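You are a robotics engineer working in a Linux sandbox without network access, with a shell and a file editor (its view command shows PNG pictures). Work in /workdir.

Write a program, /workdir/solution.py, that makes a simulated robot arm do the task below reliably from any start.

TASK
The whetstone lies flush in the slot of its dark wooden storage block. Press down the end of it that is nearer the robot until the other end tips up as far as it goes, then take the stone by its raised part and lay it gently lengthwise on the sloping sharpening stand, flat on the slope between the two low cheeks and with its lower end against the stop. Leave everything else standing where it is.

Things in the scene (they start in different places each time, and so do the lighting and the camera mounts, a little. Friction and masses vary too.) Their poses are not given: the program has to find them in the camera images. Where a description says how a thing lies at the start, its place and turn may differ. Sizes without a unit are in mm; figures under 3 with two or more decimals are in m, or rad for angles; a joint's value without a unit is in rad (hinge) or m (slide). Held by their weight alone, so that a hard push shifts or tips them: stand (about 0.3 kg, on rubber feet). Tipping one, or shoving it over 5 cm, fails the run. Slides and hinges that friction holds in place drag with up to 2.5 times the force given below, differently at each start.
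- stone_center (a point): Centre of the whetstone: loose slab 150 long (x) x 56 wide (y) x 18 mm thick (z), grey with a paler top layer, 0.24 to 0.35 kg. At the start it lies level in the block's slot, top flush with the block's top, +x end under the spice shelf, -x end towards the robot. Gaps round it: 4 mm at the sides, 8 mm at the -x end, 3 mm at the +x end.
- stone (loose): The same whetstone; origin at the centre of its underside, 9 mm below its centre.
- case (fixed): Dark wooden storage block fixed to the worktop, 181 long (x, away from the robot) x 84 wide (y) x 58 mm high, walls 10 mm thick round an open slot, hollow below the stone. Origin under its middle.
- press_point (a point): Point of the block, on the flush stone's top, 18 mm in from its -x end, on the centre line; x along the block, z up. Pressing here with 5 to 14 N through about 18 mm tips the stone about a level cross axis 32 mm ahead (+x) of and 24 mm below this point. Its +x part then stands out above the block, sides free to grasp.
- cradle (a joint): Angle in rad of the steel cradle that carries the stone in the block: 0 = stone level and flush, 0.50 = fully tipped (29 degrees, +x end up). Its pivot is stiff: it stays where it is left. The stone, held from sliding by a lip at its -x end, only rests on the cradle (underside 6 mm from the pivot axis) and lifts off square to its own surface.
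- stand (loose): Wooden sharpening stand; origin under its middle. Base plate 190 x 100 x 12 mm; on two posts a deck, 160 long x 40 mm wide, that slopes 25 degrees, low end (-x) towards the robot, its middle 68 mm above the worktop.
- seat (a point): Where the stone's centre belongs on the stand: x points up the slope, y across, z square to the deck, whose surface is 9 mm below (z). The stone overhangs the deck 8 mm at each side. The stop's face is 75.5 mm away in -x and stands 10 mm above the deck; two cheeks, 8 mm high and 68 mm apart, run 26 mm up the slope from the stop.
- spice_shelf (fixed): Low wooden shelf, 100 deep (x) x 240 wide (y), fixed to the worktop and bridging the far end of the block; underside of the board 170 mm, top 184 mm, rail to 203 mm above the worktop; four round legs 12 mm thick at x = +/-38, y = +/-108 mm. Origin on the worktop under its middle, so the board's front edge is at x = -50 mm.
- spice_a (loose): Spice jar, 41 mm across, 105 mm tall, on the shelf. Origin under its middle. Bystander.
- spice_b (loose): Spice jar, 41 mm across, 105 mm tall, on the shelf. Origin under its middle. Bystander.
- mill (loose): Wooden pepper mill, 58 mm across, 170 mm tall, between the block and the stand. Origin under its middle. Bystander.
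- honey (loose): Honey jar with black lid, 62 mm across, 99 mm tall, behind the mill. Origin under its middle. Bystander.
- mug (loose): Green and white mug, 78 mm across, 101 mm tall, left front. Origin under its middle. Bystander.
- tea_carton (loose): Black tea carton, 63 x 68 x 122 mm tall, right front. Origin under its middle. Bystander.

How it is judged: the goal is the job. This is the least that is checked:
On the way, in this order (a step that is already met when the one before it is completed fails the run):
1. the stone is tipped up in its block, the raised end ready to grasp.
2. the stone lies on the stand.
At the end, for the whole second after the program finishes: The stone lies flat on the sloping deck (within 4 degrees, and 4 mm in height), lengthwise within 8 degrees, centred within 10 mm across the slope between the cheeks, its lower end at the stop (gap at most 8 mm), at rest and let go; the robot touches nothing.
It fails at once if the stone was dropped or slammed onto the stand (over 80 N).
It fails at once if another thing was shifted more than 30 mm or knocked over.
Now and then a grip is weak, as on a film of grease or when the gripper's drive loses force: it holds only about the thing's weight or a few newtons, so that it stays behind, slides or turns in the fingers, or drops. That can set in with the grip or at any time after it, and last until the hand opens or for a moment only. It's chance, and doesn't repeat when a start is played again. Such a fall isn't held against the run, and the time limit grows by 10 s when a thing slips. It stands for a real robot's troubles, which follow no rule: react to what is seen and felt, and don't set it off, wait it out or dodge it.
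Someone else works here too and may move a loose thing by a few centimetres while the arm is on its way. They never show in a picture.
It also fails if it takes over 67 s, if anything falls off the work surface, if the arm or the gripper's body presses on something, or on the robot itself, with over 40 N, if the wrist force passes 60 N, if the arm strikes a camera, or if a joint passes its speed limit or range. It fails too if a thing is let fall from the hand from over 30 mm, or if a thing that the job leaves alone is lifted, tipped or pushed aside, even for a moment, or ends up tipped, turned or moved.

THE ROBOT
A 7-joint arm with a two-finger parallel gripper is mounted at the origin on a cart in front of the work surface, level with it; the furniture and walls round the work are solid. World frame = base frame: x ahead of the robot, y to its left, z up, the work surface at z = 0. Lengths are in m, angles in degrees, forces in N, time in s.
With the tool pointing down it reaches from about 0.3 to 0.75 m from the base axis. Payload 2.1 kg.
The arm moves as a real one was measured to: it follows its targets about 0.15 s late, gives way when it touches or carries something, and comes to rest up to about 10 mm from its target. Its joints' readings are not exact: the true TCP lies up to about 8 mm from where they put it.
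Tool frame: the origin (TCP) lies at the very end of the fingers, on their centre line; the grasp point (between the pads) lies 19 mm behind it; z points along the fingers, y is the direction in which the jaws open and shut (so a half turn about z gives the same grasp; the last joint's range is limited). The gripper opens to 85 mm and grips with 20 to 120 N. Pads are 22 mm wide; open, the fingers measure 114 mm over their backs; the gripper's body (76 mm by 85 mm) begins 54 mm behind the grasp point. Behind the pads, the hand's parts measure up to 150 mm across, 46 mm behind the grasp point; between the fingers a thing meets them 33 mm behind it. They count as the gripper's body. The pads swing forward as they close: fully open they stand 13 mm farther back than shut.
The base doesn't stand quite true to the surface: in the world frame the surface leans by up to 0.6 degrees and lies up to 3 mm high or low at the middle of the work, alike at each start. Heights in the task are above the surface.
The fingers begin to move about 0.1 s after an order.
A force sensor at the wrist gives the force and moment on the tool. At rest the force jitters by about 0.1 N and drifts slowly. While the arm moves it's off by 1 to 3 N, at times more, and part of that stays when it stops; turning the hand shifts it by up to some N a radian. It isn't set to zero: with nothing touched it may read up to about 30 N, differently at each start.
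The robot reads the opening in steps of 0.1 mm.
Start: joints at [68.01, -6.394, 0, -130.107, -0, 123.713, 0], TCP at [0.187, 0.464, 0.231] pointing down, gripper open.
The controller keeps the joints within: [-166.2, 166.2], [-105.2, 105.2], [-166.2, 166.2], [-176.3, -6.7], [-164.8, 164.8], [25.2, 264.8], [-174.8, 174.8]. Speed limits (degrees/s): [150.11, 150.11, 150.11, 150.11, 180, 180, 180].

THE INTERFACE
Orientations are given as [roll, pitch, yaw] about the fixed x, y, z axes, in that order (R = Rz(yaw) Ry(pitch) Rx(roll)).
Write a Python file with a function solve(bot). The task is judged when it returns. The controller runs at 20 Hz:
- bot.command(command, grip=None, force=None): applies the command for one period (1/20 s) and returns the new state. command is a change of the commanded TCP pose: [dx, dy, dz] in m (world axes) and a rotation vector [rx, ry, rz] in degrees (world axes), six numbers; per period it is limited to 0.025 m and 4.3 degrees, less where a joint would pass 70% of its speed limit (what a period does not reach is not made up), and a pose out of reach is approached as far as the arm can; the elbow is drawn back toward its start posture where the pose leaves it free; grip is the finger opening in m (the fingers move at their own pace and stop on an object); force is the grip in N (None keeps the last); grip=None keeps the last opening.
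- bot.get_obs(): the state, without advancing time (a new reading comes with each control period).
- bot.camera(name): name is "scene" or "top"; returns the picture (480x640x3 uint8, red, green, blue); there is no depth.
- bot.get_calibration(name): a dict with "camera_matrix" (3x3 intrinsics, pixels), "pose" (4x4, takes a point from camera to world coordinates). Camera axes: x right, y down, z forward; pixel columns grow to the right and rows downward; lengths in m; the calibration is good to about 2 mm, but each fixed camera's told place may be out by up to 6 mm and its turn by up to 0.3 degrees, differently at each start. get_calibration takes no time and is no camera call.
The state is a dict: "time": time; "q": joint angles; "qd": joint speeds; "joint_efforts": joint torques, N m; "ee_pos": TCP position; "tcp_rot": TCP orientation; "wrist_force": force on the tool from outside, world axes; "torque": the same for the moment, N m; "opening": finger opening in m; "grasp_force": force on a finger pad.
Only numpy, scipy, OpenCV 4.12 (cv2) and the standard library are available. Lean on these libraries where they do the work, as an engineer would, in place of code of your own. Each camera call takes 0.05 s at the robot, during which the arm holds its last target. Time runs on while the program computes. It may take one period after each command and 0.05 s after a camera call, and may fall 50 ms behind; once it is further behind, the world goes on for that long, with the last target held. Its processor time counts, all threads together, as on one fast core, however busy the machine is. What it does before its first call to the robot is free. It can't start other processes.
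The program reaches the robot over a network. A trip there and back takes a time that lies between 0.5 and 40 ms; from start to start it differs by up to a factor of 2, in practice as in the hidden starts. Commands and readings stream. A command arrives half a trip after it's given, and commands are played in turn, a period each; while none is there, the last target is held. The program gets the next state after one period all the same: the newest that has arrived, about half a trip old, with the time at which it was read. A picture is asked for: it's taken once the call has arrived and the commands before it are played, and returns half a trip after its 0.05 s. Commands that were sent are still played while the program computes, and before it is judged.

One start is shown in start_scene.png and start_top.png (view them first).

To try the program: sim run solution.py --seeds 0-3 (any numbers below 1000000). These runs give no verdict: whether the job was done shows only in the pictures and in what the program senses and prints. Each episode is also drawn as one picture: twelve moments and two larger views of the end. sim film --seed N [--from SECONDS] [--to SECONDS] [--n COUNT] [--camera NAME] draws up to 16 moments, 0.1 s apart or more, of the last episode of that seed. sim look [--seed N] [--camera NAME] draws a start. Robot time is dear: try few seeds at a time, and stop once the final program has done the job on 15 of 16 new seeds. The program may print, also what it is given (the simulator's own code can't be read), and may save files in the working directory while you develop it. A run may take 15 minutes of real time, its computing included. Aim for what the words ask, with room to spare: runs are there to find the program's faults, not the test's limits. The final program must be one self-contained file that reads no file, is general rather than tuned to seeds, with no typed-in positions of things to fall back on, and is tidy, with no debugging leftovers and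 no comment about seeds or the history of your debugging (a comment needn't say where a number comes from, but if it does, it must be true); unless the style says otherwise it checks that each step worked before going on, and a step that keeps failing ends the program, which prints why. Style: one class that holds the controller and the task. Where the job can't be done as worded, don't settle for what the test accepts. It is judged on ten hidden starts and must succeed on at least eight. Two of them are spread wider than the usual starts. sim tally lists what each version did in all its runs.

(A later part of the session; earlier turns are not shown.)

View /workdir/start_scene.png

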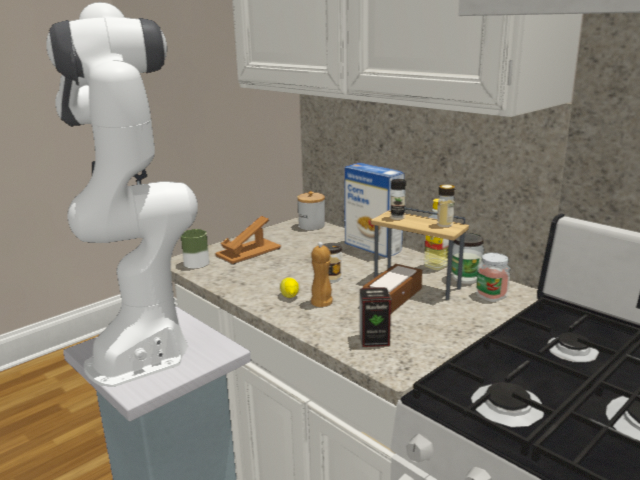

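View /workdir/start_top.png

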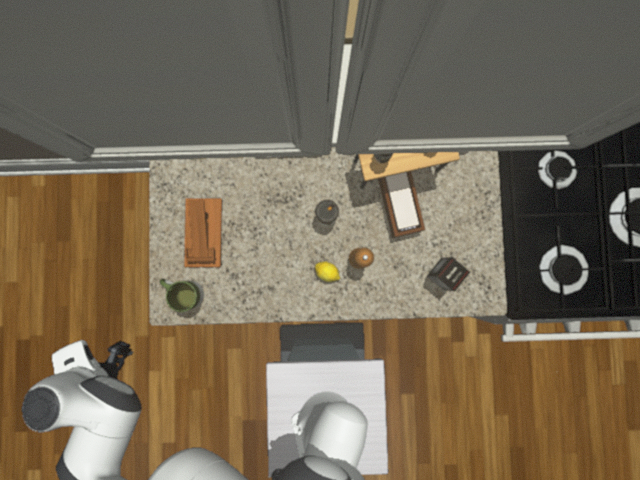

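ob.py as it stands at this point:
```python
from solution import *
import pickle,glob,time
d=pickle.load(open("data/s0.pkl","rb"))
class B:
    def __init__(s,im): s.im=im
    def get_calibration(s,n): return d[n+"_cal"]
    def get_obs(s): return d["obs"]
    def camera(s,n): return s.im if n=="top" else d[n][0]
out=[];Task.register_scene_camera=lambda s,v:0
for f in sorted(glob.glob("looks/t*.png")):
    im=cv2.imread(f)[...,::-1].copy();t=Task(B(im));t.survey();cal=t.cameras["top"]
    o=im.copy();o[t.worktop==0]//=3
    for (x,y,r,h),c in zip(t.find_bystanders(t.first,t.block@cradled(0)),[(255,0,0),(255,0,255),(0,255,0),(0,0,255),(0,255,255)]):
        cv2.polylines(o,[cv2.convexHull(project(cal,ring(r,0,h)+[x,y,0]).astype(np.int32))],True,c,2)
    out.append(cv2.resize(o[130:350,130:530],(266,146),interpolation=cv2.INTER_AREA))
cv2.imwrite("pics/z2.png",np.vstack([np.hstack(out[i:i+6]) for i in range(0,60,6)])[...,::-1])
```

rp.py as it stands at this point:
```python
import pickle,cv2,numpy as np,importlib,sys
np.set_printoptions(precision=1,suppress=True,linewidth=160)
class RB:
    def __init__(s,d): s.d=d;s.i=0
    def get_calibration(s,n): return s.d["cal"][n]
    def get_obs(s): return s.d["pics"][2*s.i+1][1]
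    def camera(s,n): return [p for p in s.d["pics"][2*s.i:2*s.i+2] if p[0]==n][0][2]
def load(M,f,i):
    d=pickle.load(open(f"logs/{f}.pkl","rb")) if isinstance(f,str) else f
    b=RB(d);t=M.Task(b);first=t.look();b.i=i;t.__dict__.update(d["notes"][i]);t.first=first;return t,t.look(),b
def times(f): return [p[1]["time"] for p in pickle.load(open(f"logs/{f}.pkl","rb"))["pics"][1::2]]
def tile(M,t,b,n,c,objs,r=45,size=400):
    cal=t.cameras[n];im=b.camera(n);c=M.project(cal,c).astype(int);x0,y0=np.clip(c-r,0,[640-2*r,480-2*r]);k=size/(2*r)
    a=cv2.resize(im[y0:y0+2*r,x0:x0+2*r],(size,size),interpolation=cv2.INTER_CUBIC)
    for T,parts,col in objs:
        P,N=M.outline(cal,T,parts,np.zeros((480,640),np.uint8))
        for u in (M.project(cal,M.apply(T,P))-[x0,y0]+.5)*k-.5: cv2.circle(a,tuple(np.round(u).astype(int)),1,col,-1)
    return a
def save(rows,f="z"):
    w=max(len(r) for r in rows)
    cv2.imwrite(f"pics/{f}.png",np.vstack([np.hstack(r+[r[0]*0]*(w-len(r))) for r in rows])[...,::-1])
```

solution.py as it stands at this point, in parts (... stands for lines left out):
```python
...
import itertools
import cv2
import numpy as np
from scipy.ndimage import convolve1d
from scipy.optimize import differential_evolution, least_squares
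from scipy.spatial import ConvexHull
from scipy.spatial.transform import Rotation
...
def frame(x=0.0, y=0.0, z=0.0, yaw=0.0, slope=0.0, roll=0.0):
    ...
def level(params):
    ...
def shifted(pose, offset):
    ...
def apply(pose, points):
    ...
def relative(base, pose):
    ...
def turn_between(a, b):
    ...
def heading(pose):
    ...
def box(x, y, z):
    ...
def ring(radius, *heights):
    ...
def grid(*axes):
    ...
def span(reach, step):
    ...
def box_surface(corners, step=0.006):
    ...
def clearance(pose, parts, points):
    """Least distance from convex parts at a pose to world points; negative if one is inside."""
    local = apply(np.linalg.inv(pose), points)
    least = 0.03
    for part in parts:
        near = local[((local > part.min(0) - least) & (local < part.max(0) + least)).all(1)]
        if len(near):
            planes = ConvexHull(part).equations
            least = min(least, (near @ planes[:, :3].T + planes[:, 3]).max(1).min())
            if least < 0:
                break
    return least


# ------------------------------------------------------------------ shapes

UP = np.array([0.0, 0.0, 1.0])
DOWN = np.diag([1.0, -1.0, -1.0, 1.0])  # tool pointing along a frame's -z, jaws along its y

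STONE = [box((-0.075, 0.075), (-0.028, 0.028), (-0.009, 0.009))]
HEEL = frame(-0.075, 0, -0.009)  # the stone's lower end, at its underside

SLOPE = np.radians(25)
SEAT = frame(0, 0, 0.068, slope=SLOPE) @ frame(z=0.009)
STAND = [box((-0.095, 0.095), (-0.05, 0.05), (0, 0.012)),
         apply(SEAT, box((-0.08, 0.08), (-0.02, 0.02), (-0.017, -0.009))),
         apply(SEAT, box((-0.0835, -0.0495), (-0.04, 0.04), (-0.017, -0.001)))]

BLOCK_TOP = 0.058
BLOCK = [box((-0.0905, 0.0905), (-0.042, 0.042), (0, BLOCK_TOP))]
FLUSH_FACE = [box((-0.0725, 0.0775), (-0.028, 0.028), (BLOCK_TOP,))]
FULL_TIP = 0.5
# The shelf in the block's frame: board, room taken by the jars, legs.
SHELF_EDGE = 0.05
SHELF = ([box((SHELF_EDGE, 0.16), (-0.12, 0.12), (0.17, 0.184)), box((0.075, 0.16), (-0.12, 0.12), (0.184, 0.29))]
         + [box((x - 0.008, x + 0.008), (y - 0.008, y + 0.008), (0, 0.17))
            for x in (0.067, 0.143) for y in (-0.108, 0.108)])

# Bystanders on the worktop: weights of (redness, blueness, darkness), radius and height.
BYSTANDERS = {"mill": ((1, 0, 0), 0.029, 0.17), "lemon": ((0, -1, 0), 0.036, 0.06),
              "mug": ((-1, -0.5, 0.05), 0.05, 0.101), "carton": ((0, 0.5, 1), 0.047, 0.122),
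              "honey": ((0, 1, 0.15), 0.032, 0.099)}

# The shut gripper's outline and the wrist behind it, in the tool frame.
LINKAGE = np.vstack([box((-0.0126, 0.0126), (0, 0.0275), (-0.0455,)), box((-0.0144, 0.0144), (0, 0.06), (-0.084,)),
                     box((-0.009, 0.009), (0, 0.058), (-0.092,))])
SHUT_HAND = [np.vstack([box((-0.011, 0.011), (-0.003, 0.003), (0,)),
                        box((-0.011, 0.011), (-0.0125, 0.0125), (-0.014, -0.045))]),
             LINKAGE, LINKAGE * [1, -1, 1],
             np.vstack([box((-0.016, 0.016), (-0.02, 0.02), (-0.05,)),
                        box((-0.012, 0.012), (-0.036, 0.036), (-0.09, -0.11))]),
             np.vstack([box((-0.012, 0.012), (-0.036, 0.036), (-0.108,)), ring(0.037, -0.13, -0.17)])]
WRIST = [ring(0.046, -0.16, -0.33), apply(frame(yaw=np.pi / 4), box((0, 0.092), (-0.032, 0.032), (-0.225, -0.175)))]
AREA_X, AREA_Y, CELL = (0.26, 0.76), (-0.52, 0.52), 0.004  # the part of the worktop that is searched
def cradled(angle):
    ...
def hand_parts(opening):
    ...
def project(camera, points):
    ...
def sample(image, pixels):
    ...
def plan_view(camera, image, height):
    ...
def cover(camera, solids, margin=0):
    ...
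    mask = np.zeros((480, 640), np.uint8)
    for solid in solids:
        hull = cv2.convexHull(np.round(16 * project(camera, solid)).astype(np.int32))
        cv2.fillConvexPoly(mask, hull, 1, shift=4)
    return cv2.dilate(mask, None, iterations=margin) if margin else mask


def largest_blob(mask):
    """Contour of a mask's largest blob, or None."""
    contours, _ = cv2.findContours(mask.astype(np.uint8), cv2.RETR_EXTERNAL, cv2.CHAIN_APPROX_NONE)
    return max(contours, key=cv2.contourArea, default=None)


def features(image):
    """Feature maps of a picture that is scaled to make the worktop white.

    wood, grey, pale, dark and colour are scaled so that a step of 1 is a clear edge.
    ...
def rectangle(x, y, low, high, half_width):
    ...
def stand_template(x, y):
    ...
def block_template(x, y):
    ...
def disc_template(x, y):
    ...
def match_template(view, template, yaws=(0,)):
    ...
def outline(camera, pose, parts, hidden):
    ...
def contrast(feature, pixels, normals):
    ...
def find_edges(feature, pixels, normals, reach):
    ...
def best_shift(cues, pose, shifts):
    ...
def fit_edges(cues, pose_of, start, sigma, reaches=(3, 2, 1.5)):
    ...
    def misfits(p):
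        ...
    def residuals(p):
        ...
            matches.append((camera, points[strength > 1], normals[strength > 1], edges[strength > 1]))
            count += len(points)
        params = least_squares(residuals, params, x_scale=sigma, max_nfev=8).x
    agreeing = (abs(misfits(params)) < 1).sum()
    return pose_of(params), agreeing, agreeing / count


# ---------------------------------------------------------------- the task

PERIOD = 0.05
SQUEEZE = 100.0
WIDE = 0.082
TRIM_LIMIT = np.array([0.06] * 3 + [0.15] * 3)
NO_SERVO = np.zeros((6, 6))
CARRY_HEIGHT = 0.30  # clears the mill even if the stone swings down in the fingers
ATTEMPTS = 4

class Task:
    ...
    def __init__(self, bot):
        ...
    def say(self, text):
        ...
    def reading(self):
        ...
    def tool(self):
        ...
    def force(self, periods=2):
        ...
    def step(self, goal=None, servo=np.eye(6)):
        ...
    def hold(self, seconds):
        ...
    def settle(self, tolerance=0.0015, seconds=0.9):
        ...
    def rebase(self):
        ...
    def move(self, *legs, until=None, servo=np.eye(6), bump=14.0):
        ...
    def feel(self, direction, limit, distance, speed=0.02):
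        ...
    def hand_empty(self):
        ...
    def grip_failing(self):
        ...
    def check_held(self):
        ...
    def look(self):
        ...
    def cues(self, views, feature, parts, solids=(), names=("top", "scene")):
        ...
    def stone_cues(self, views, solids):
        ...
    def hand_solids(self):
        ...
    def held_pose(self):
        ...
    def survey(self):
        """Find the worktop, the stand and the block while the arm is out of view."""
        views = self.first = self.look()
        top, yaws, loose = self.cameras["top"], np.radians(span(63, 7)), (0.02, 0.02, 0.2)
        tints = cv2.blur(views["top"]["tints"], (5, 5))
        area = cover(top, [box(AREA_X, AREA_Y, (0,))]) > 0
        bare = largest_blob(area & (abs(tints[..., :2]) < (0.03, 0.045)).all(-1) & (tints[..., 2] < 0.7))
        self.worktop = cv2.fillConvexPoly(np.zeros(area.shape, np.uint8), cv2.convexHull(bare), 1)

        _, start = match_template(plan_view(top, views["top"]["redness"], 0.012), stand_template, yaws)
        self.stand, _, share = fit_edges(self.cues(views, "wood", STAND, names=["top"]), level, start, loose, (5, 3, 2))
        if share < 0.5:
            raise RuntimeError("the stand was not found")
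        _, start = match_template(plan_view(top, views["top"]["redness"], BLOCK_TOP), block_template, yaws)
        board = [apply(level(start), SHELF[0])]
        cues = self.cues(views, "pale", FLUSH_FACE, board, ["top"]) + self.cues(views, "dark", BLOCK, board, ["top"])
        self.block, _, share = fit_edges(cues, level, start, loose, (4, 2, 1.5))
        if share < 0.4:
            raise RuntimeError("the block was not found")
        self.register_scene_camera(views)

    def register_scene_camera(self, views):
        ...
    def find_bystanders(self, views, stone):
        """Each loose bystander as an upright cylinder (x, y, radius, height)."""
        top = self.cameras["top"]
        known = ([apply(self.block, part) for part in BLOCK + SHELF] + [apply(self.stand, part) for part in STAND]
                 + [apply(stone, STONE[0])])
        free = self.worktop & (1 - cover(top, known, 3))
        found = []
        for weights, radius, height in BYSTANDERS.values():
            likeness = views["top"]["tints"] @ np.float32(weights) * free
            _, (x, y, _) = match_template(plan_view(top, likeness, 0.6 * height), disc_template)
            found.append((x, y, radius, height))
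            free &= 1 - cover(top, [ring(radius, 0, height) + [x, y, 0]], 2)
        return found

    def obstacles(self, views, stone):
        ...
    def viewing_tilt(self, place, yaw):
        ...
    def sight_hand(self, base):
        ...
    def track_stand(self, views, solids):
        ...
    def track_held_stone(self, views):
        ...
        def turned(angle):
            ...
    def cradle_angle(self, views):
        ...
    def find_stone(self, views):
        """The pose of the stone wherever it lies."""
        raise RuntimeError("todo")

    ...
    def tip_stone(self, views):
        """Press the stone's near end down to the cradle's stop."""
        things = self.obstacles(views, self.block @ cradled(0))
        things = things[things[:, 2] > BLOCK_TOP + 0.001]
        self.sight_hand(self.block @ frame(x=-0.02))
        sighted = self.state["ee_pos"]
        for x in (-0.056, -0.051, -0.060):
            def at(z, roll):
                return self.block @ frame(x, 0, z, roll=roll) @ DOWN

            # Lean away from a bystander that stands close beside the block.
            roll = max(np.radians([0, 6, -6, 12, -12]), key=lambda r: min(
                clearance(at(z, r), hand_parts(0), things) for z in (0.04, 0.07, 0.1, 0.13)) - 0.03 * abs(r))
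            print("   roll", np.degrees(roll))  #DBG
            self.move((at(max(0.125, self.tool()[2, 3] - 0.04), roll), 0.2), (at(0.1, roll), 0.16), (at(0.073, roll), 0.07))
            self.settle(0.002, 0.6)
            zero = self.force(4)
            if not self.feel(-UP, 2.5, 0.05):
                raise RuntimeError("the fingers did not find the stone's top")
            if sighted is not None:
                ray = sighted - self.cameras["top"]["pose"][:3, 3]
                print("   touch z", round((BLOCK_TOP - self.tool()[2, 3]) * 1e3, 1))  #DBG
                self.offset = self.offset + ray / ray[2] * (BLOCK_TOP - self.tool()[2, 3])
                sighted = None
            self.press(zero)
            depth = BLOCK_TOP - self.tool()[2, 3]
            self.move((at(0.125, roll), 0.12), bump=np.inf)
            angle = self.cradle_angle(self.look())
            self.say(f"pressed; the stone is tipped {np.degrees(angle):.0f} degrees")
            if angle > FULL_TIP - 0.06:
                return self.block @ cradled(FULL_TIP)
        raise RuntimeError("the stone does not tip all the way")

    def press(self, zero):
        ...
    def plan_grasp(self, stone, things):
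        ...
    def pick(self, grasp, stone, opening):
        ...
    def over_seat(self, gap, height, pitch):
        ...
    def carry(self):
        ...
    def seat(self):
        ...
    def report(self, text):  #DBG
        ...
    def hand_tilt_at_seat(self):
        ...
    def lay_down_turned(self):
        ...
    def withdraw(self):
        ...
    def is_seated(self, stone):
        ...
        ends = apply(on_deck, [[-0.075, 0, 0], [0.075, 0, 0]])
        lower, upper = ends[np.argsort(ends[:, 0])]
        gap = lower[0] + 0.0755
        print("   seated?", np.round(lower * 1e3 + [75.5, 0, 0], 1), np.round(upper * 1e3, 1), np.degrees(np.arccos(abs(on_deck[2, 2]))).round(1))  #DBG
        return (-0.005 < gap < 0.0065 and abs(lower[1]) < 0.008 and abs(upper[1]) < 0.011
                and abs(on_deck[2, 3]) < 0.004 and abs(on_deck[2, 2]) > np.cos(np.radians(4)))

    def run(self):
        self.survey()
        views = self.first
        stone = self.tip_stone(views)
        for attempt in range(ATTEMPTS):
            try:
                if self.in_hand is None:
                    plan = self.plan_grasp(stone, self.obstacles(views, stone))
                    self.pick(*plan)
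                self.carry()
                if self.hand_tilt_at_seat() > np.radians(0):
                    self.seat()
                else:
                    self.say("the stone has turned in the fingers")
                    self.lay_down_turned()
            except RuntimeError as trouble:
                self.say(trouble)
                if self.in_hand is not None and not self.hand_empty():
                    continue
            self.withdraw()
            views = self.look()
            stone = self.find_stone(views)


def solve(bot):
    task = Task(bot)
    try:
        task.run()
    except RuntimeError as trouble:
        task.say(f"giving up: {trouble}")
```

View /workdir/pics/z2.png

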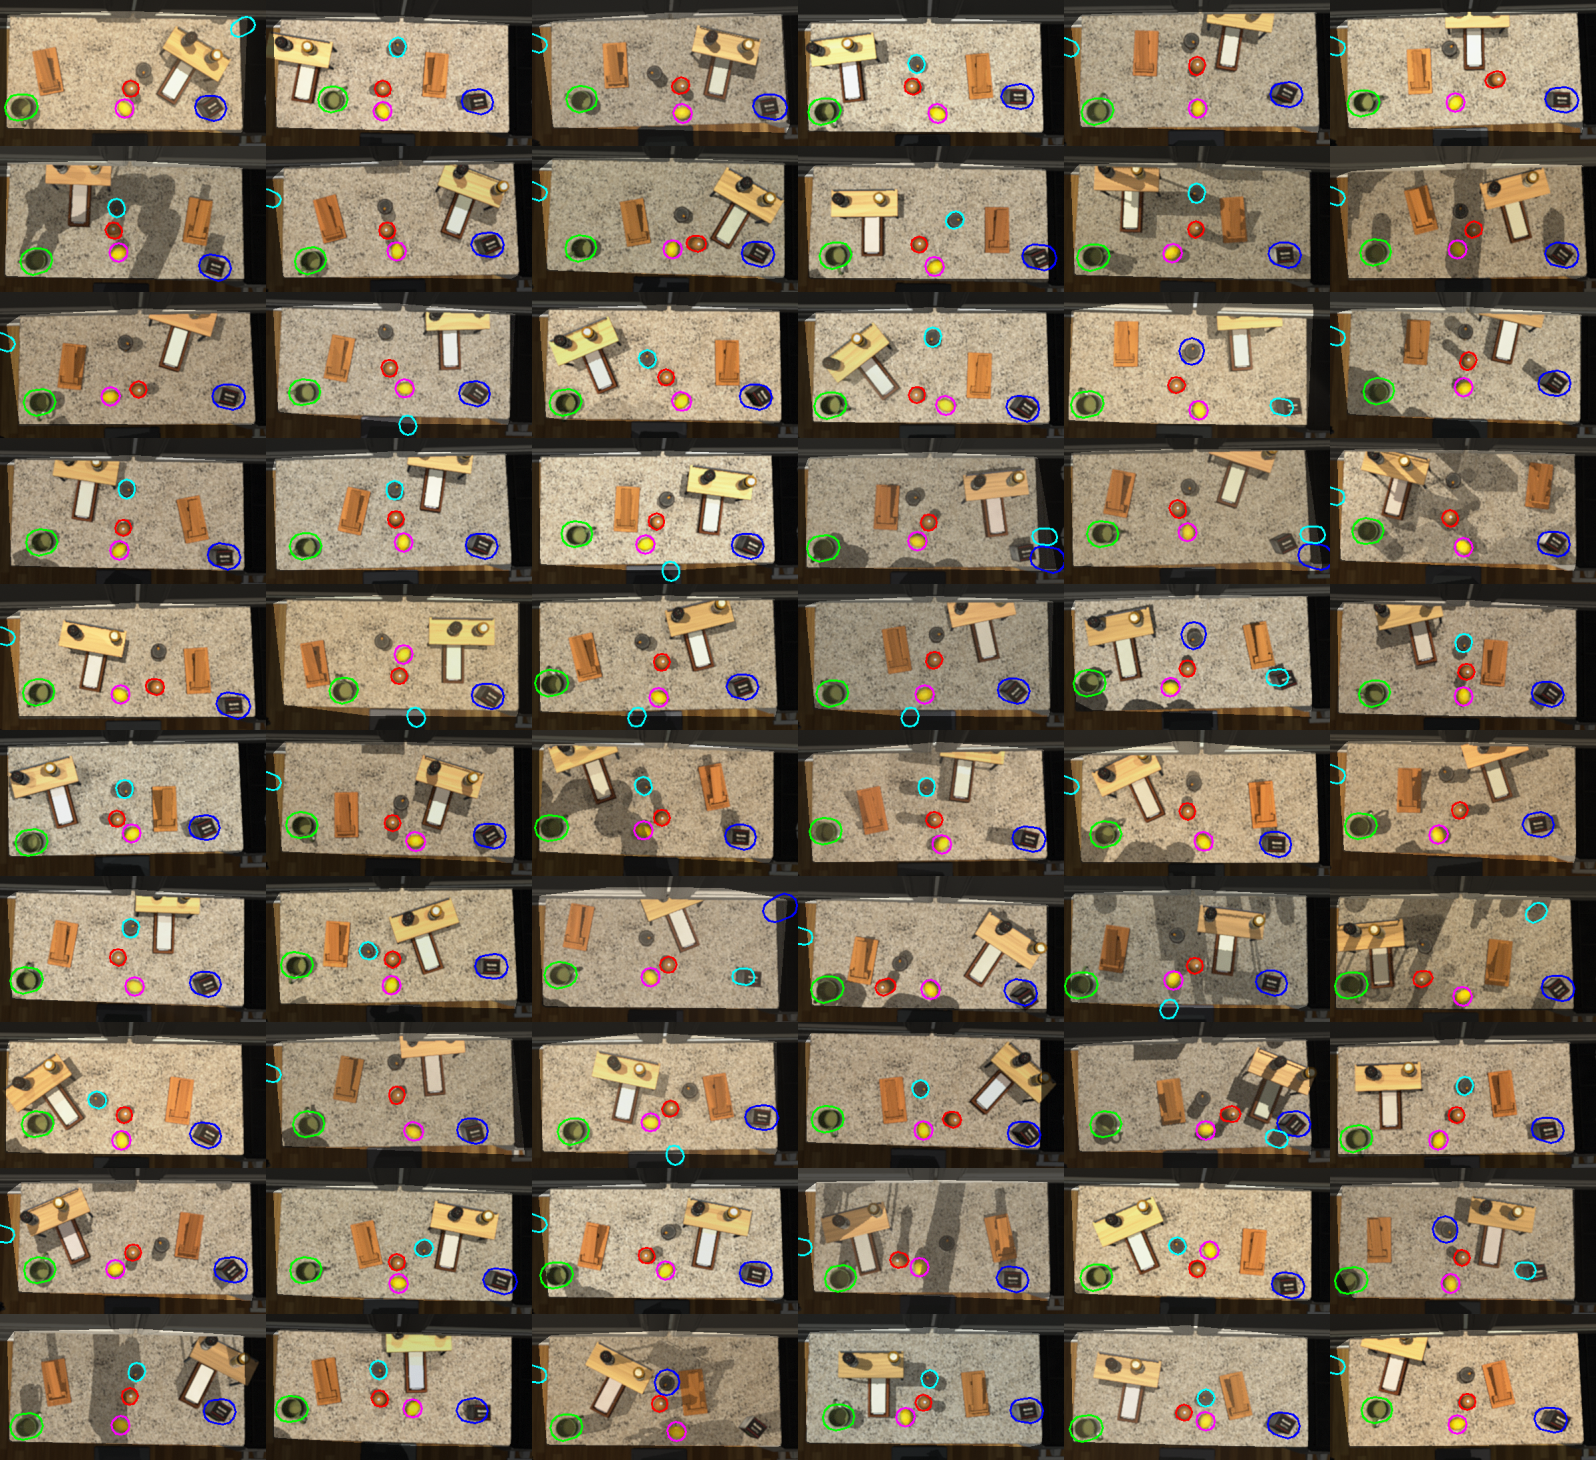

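```bash
cd /workdir; python3 - <<'E'
s=open("solution.py").read()
def rep(a,b):
    global s
    assert s.count(a)==1,a
    s=s.replace(a,b)
rep('''def largest_blob(mask):
    """Contour of a mask's largest blob, or None."""
    contours, _ = cv2.findContours(mask.astype(np.uint8), cv2.RETR_EXTERNAL, cv2.CHAIN_APPROX_NONE)
    return max(contours, key=cv2.contourArea, default=None)
''','''def blobs(mask, least_width):
    """Contours of a mask's blobs that are at least so many pixels wide, the largest first."""
    kernel = cv2.getStructuringElement(cv2.MORPH_ELLIPSE, (least_width, least_width))
    solid = cv2.morphologyEx(mask.astype(np.uint8), cv2.MORPH_OPEN, kernel)
    contours, _ = cv2.findContours(solid, cv2.RETR_EXTERNAL, cv2.CHAIN_APPROX_NONE)
    return sorted(contours, key=cv2.contourArea, reverse=True)


def unproject(camera, pixel, plane):
    """Where the ray through a pixel meets the x-y plane of a pose."""
    eye, normal = camera["pose"][:3, 3], plane[:3, 2]
    ray = camera["pose"][:3, :3] @ np.linalg.solve(camera["camera_matrix"], [*pixel, 1.0])
    return eye + ray * ((plane[:3, 3] - eye) @ normal) / (ray @ normal)
''')
rep('''        bare = largest_blob(area & (abs(tints[..., :2]) < (0.03, 0.045)).all(-1) & (tints[..., 2] < 0.7))
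        self.worktop = cv2.fillConvexPoly(np.zeros(area.shape, np.uint8), cv2.convexHull(bare), 1)
''','''        bare = blobs(area & (abs(tints[..., :2]) < (0.03, 0.045)).all(-1) & (tints[..., 2] < 0.7), 11)
        if not bare:
            raise RuntimeError("the worktop was not found")
        self.worktop = cv2.fillConvexPoly(np.zeros(area.shape, np.uint8), cv2.convexHull(np.vstack(bare[:2])), 1)
''')
rep('''likeness = views["top"]["tints"] @ np.float32(weights) * free''','''likeness = np.maximum(views["top"]["tints"] @ np.float32(weights), 0) * free''')
rep('''"carton": ((0, 0.5, 1), 0.047, 0.122)''','''"carton": ((3, 1, 1), 0.047, 0.122)''')
rep('''"honey": ((0, 1, 0.15)''','''"honey": ((0, 1, 0.25)''')
rep('''

# ---------------------------------------------------------------- the task
''','''

def stone_evidence(sights, poses):
    """How well the stone's silhouette lies on edges, for an array of poses.

    A sight is (camera, feature map, mask of the pixels that may show the stone).
    """
    corners = STONE[0]
    first, second = np.array([(i, i | bit) for i in range(8) for bit in (1, 2, 4) if not i & bit]).T
    sides = np.sign(corners[first] + corners[second])  # the two faces that meet in each edge
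    world = corners @ poses[:, :3, :3].transpose(0, 2, 1) + poses[:, None, :3, 3]
    share = np.linspace(0.08, 0.92, 7)[:, None]
    total = 0
    for camera, feature, plausible in sights:
        eye = np.einsum("nji,nj->ni", poses[:, :3, :3], camera["pose"][:3, 3] - poses[:, :3, 3])
        on_outline = (sides * eye[:, None] > corners[-1]).sum(-1) == 1
        pixels = project(camera, world)
        along = pixels[:, second] - pixels[:, first]
        length = np.linalg.norm(along, axis=-1) + 1e-9
        normals = along[..., ::-1] * [1, -1] / length[..., None]
        normals *= np.sign((normals * (pixels[:, first] - pixels.mean(1, keepdims=True))).sum(-1, keepdims=True))
        points = (pixels[:, first, None] + share * along[:, :, None]).reshape(len(poses), -1, 2)
        normals, weight = np.repeat(normals, len(share), 1), np.repeat(length * on_outline, len(share), 1)
        hits = np.tanh(contrast(feature, points, normals) / 2) * sample(plausible, points - 2 * normals)[..., 0]
        total = total + (hits * weight).sum(1) / weight.sum(1)
    return total / len(sights)


def search_stone(sights, base, reach, ray):
    """The best pose within `reach` (x, y, along a ray, yaw, pitch, roll) of a base pose: (evidence, pose)."""
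    free = np.flatnonzero(reach)

    def poses(values):
        params = np.zeros((values.shape[1], 6))
        params[:, free] = values.T
        found = np.tile(base, (len(params), 1, 1))
        found[:, :3, :3] = base[:3, :3] @ Rotation.from_euler("ZYX", params[:, 3:]).as_matrix()
        found[:, :3, 3] += params[:, :2] @ base[:3, :2].T + params[:, 2:3] * ray
        return found

    result = differential_evolution(
        lambda values: -stone_evidence(sights, poses(values)), [(-reach[i], reach[i]) for i in free],
        popsize=4 * len(free), maxiter=2 * len(free) ** 2 - 4, mutation=(0.4, 0.8), polish=False,
        vectorized=True, updating="deferred", x0=np.zeros(len(free)), seed=0)
    return -result.fun, poses(result.x[:, None])[0]


# ---------------------------------------------------------------- the task
''')
rep('''        raise RuntimeError("todo")
''','''        top, sights = self.cameras["top"], []
        for name, feature in (("top", "grey"), ("scene", "colour")):
            change = abs(cv2.blur(views[name]["image"] - self.first[name]["image"], (3, 3))).max(-1)
            plausible = (change > 0.06) | cover(self.cameras[name], [apply(self.block, BLOCK[0])])
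            tints = cv2.blur(views[name]["tints"], (3, 3))
            plausible &= (tints[..., 1] > (0.03 if name == "top" else -0.02)) & (tints[..., 2] < 1.1)
            plausible &= 1 - cover(self.cameras[name], self.hand_solids(), 3)
            sights.append((self.cameras[name], views[name][feature], plausible.astype(np.float32)))

        options = []
        for blob in blobs(sights[0][2] * self.worktop, 9)[:2]:
            corners = cv2.boxPoints(cv2.minAreaRect(blob))
            middle = corners.mean(0)
            axis = max(corners[1] - corners[0], corners[2] - corners[1], key=np.linalg.norm)
            # It lies flat on the worktop, on the block or on the deck, or else it leans on something.
            for plane, leaning in ((frame(z=0.009), False), (frame(z=BLOCK_TOP + 0.009), False),
                                   (self.stand @ SEAT, False), (frame(z=0.06), True)):
                centre, ahead = apply(np.linalg.inv(plane), [unproject(top, p, plane) for p in (middle, middle + axis / 2)])
                if plane[2, 2] < 0.99 and (abs(centre[0]) > 0.09 or abs(centre[1]) > 0.04):
                    continue
                base = plane @ frame(*centre, np.arctan2(ahead[1] - centre[1], ahead[0] - centre[0]))
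                ray = top["pose"][:3, 3] - base[:3, 3]
                reach = [0.025, 0.012, 0.05, 0.35, 0.9, 0.6] if leaning else [0.025, 0.012, 0, 0.2, 0, 0]
                evidence, pose = search_stone(sights, base, reach, ray / ray[2])
                print("   option", plane[2, 3].round(3), round(evidence, 2), np.round(pose[:3, 3] * 1e3), np.round(Rotation.from_matrix(pose[:3, :3]).as_euler("ZYX", degrees=True)))  #DBG
                options.append((evidence - 0.06 * leaning, pose, leaning))
        evidence, pose, leaning = max(options, key=lambda option: option[0], default=(0, None, None))
        if evidence < 0.3:
            raise RuntimeError("the stone is nowhere to be seen")
        loose = 1 if leaning else 0.1
        sigma = [0.004, 0.004, 0.004 * loose, 0.04, 0.05 * loose, 0.05 * loose]
        return fit_edges(self.stone_cues(views, self.hand_solids()), lambda p: pose @ frame(*p), np.zeros(6), sigma, (2, 1.5))[0]
''')
a=s.index("    def run(self):");b=s.index("def solve(bot)")
s=s[:a]+'''    def run(self):
        self.survey()
        views = self.first
        self.sight_hand(self.block @ frame(x=-0.02))
        stone = self.tip_stone(views)
        for attempt in range(ATTEMPTS):
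            try:
                if self.in_hand is None:
                    grasp, stone, opening = self.plan_grasp(stone, self.obstacles(views, stone))
                    if attempt:
                        self.sight_hand(frame(*grasp[:2, 3], 0, np.arctan2(grasp[1, 3], grasp[0, 3])))
                    self.pick(grasp, stone, opening)
                self.carry()
                if self.hand_tilt_at_seat() > np.radians(0):
                    self.seat()
                else:
                    self.say("the stone has turned in the fingers")
                    self.lay_down_turned()
            except RuntimeError as trouble:
                self.say(trouble)
                if self.in_hand is not None and not self.hand_empty():
                    continue
            self.withdraw()
            views = self.look()
            stone = self.find_stone(views)
            self.track_stand(views, [apply(stone, STONE[0])])
            if self.is_seated(stone):
                self.say("done: the stone lies on the stand against the stop")
                return
            raise RuntimeError("dev stop")  #DBG


'''+s[b:]
rep('''        self.sight_hand(self.block @ frame(x=-0.02))
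        sighted''','''        sighted''')
open("solution.py","w").write(s)
E
python3 ob.py; cat > t3.py <<'E'
from rp import *
import solution as M,time
d=pickle.load(open("logs/s4.pkl","rb"))
t,v,b=load(M,d,10);t.in_hand=None
t2=M.Task(RB(d));t2.survey();t.worktop=t2.worktop;t.white=t2.white;t.first=t2.first;v=t.look()
t0=time.process_time();T=t.find_stone(v);print(time.process_time()-t0,t.is_seated(T))
t0=time.process_time();st=t.block@M.cradled(.5);th=t.obstacles(t.first,st);g=t.plan_grasp(st,th);print(time.process_time()-t0,len(th),M.relative(g[1],g[0])*1e3,g[2])
t0=time.process_time();th=t.obstacles(v,T);g=t.plan_grasp(T,th);print(time.process_time()-t0,len(th),M.relative(g[1],g[0])*1e3,g[2])
t,v,b=load(M,d,3);t.in_hand=None;print(t.cradle_angle(v))
t,v,b=load(M,d,2);t.in_hand=None;print(t.cradle_angle(v))
t,v,b=load(M,d,6);t0=time.process_time();t.track_held_stone(v);print(time.process_time()-t0)
E
python3 t3.py
```

View /workdir/pics/z2.png

```text
   option 0.009 0.5 [579. 192.   9.] [-5.  0.  0.]
   option 0.067 0.61 [568. 185.  67.] [-6.  0.  0.]
   option 0.076 0.91 [571. 184.  76.] [ -9. -25.  -0.]
   option 0.06 0.91 [570. 184.  76.] [-10. -26.   0.]
   option 0.009 0.27 [ 538. -206.    9.] [-15.   0.   0.]
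   option 0.067 0.38 [ 535. -199.   67.] [-12.   0.   0.]
   option 0.06 0.47 [ 551. -206.   27.] [-11. -51.  -9.]
   seated? [-0.7 -3.9  0.1] [73.7 -2.6  0.2] 0.0
0.6519786760000001 True
   grasp room 0.00964905981698285
0.3488230289999996 11688 [[ 1000.     0.    -0.    36.]
 [    0. -1000.     0.     0.]
 [    0.     0. -1000.   -14.]
 [    0.     0.     0.  1000.]] 0.082
   grasp room 0.017671778705698714
0.42003610300000016 11688 [[ 1000.     0.     0.    20.]
 [   -0. -1000.     0.     0.]
 [    0.    -0. -1000.   -14.]
 [    0.     0.     0.  1000.]] 0.082
   cradle [0.4 0.5 0.5 0.5 0.5 0.5 0.5 0.5 0.5 0.5 0.5 0.5 0.5 0.5 0.6 0.6 0.7 0.8 0.8 0.8 0.8]
0.5
   cradle [0.7 0.7 0.7 0.8 0.8 0.8 0.8 0.8 0.8 0.7 0.7 0.7 0.7 0.7 0.7 0.7 0.7 0.7 0.7 0.7 0.7]
0.15000000000000002
   held [ 5.1 -7.5 -0.8] 0.0 0.70 0.70 [  2. -10.   3.] 0.0 47 0.75
0.11244943499999938
```

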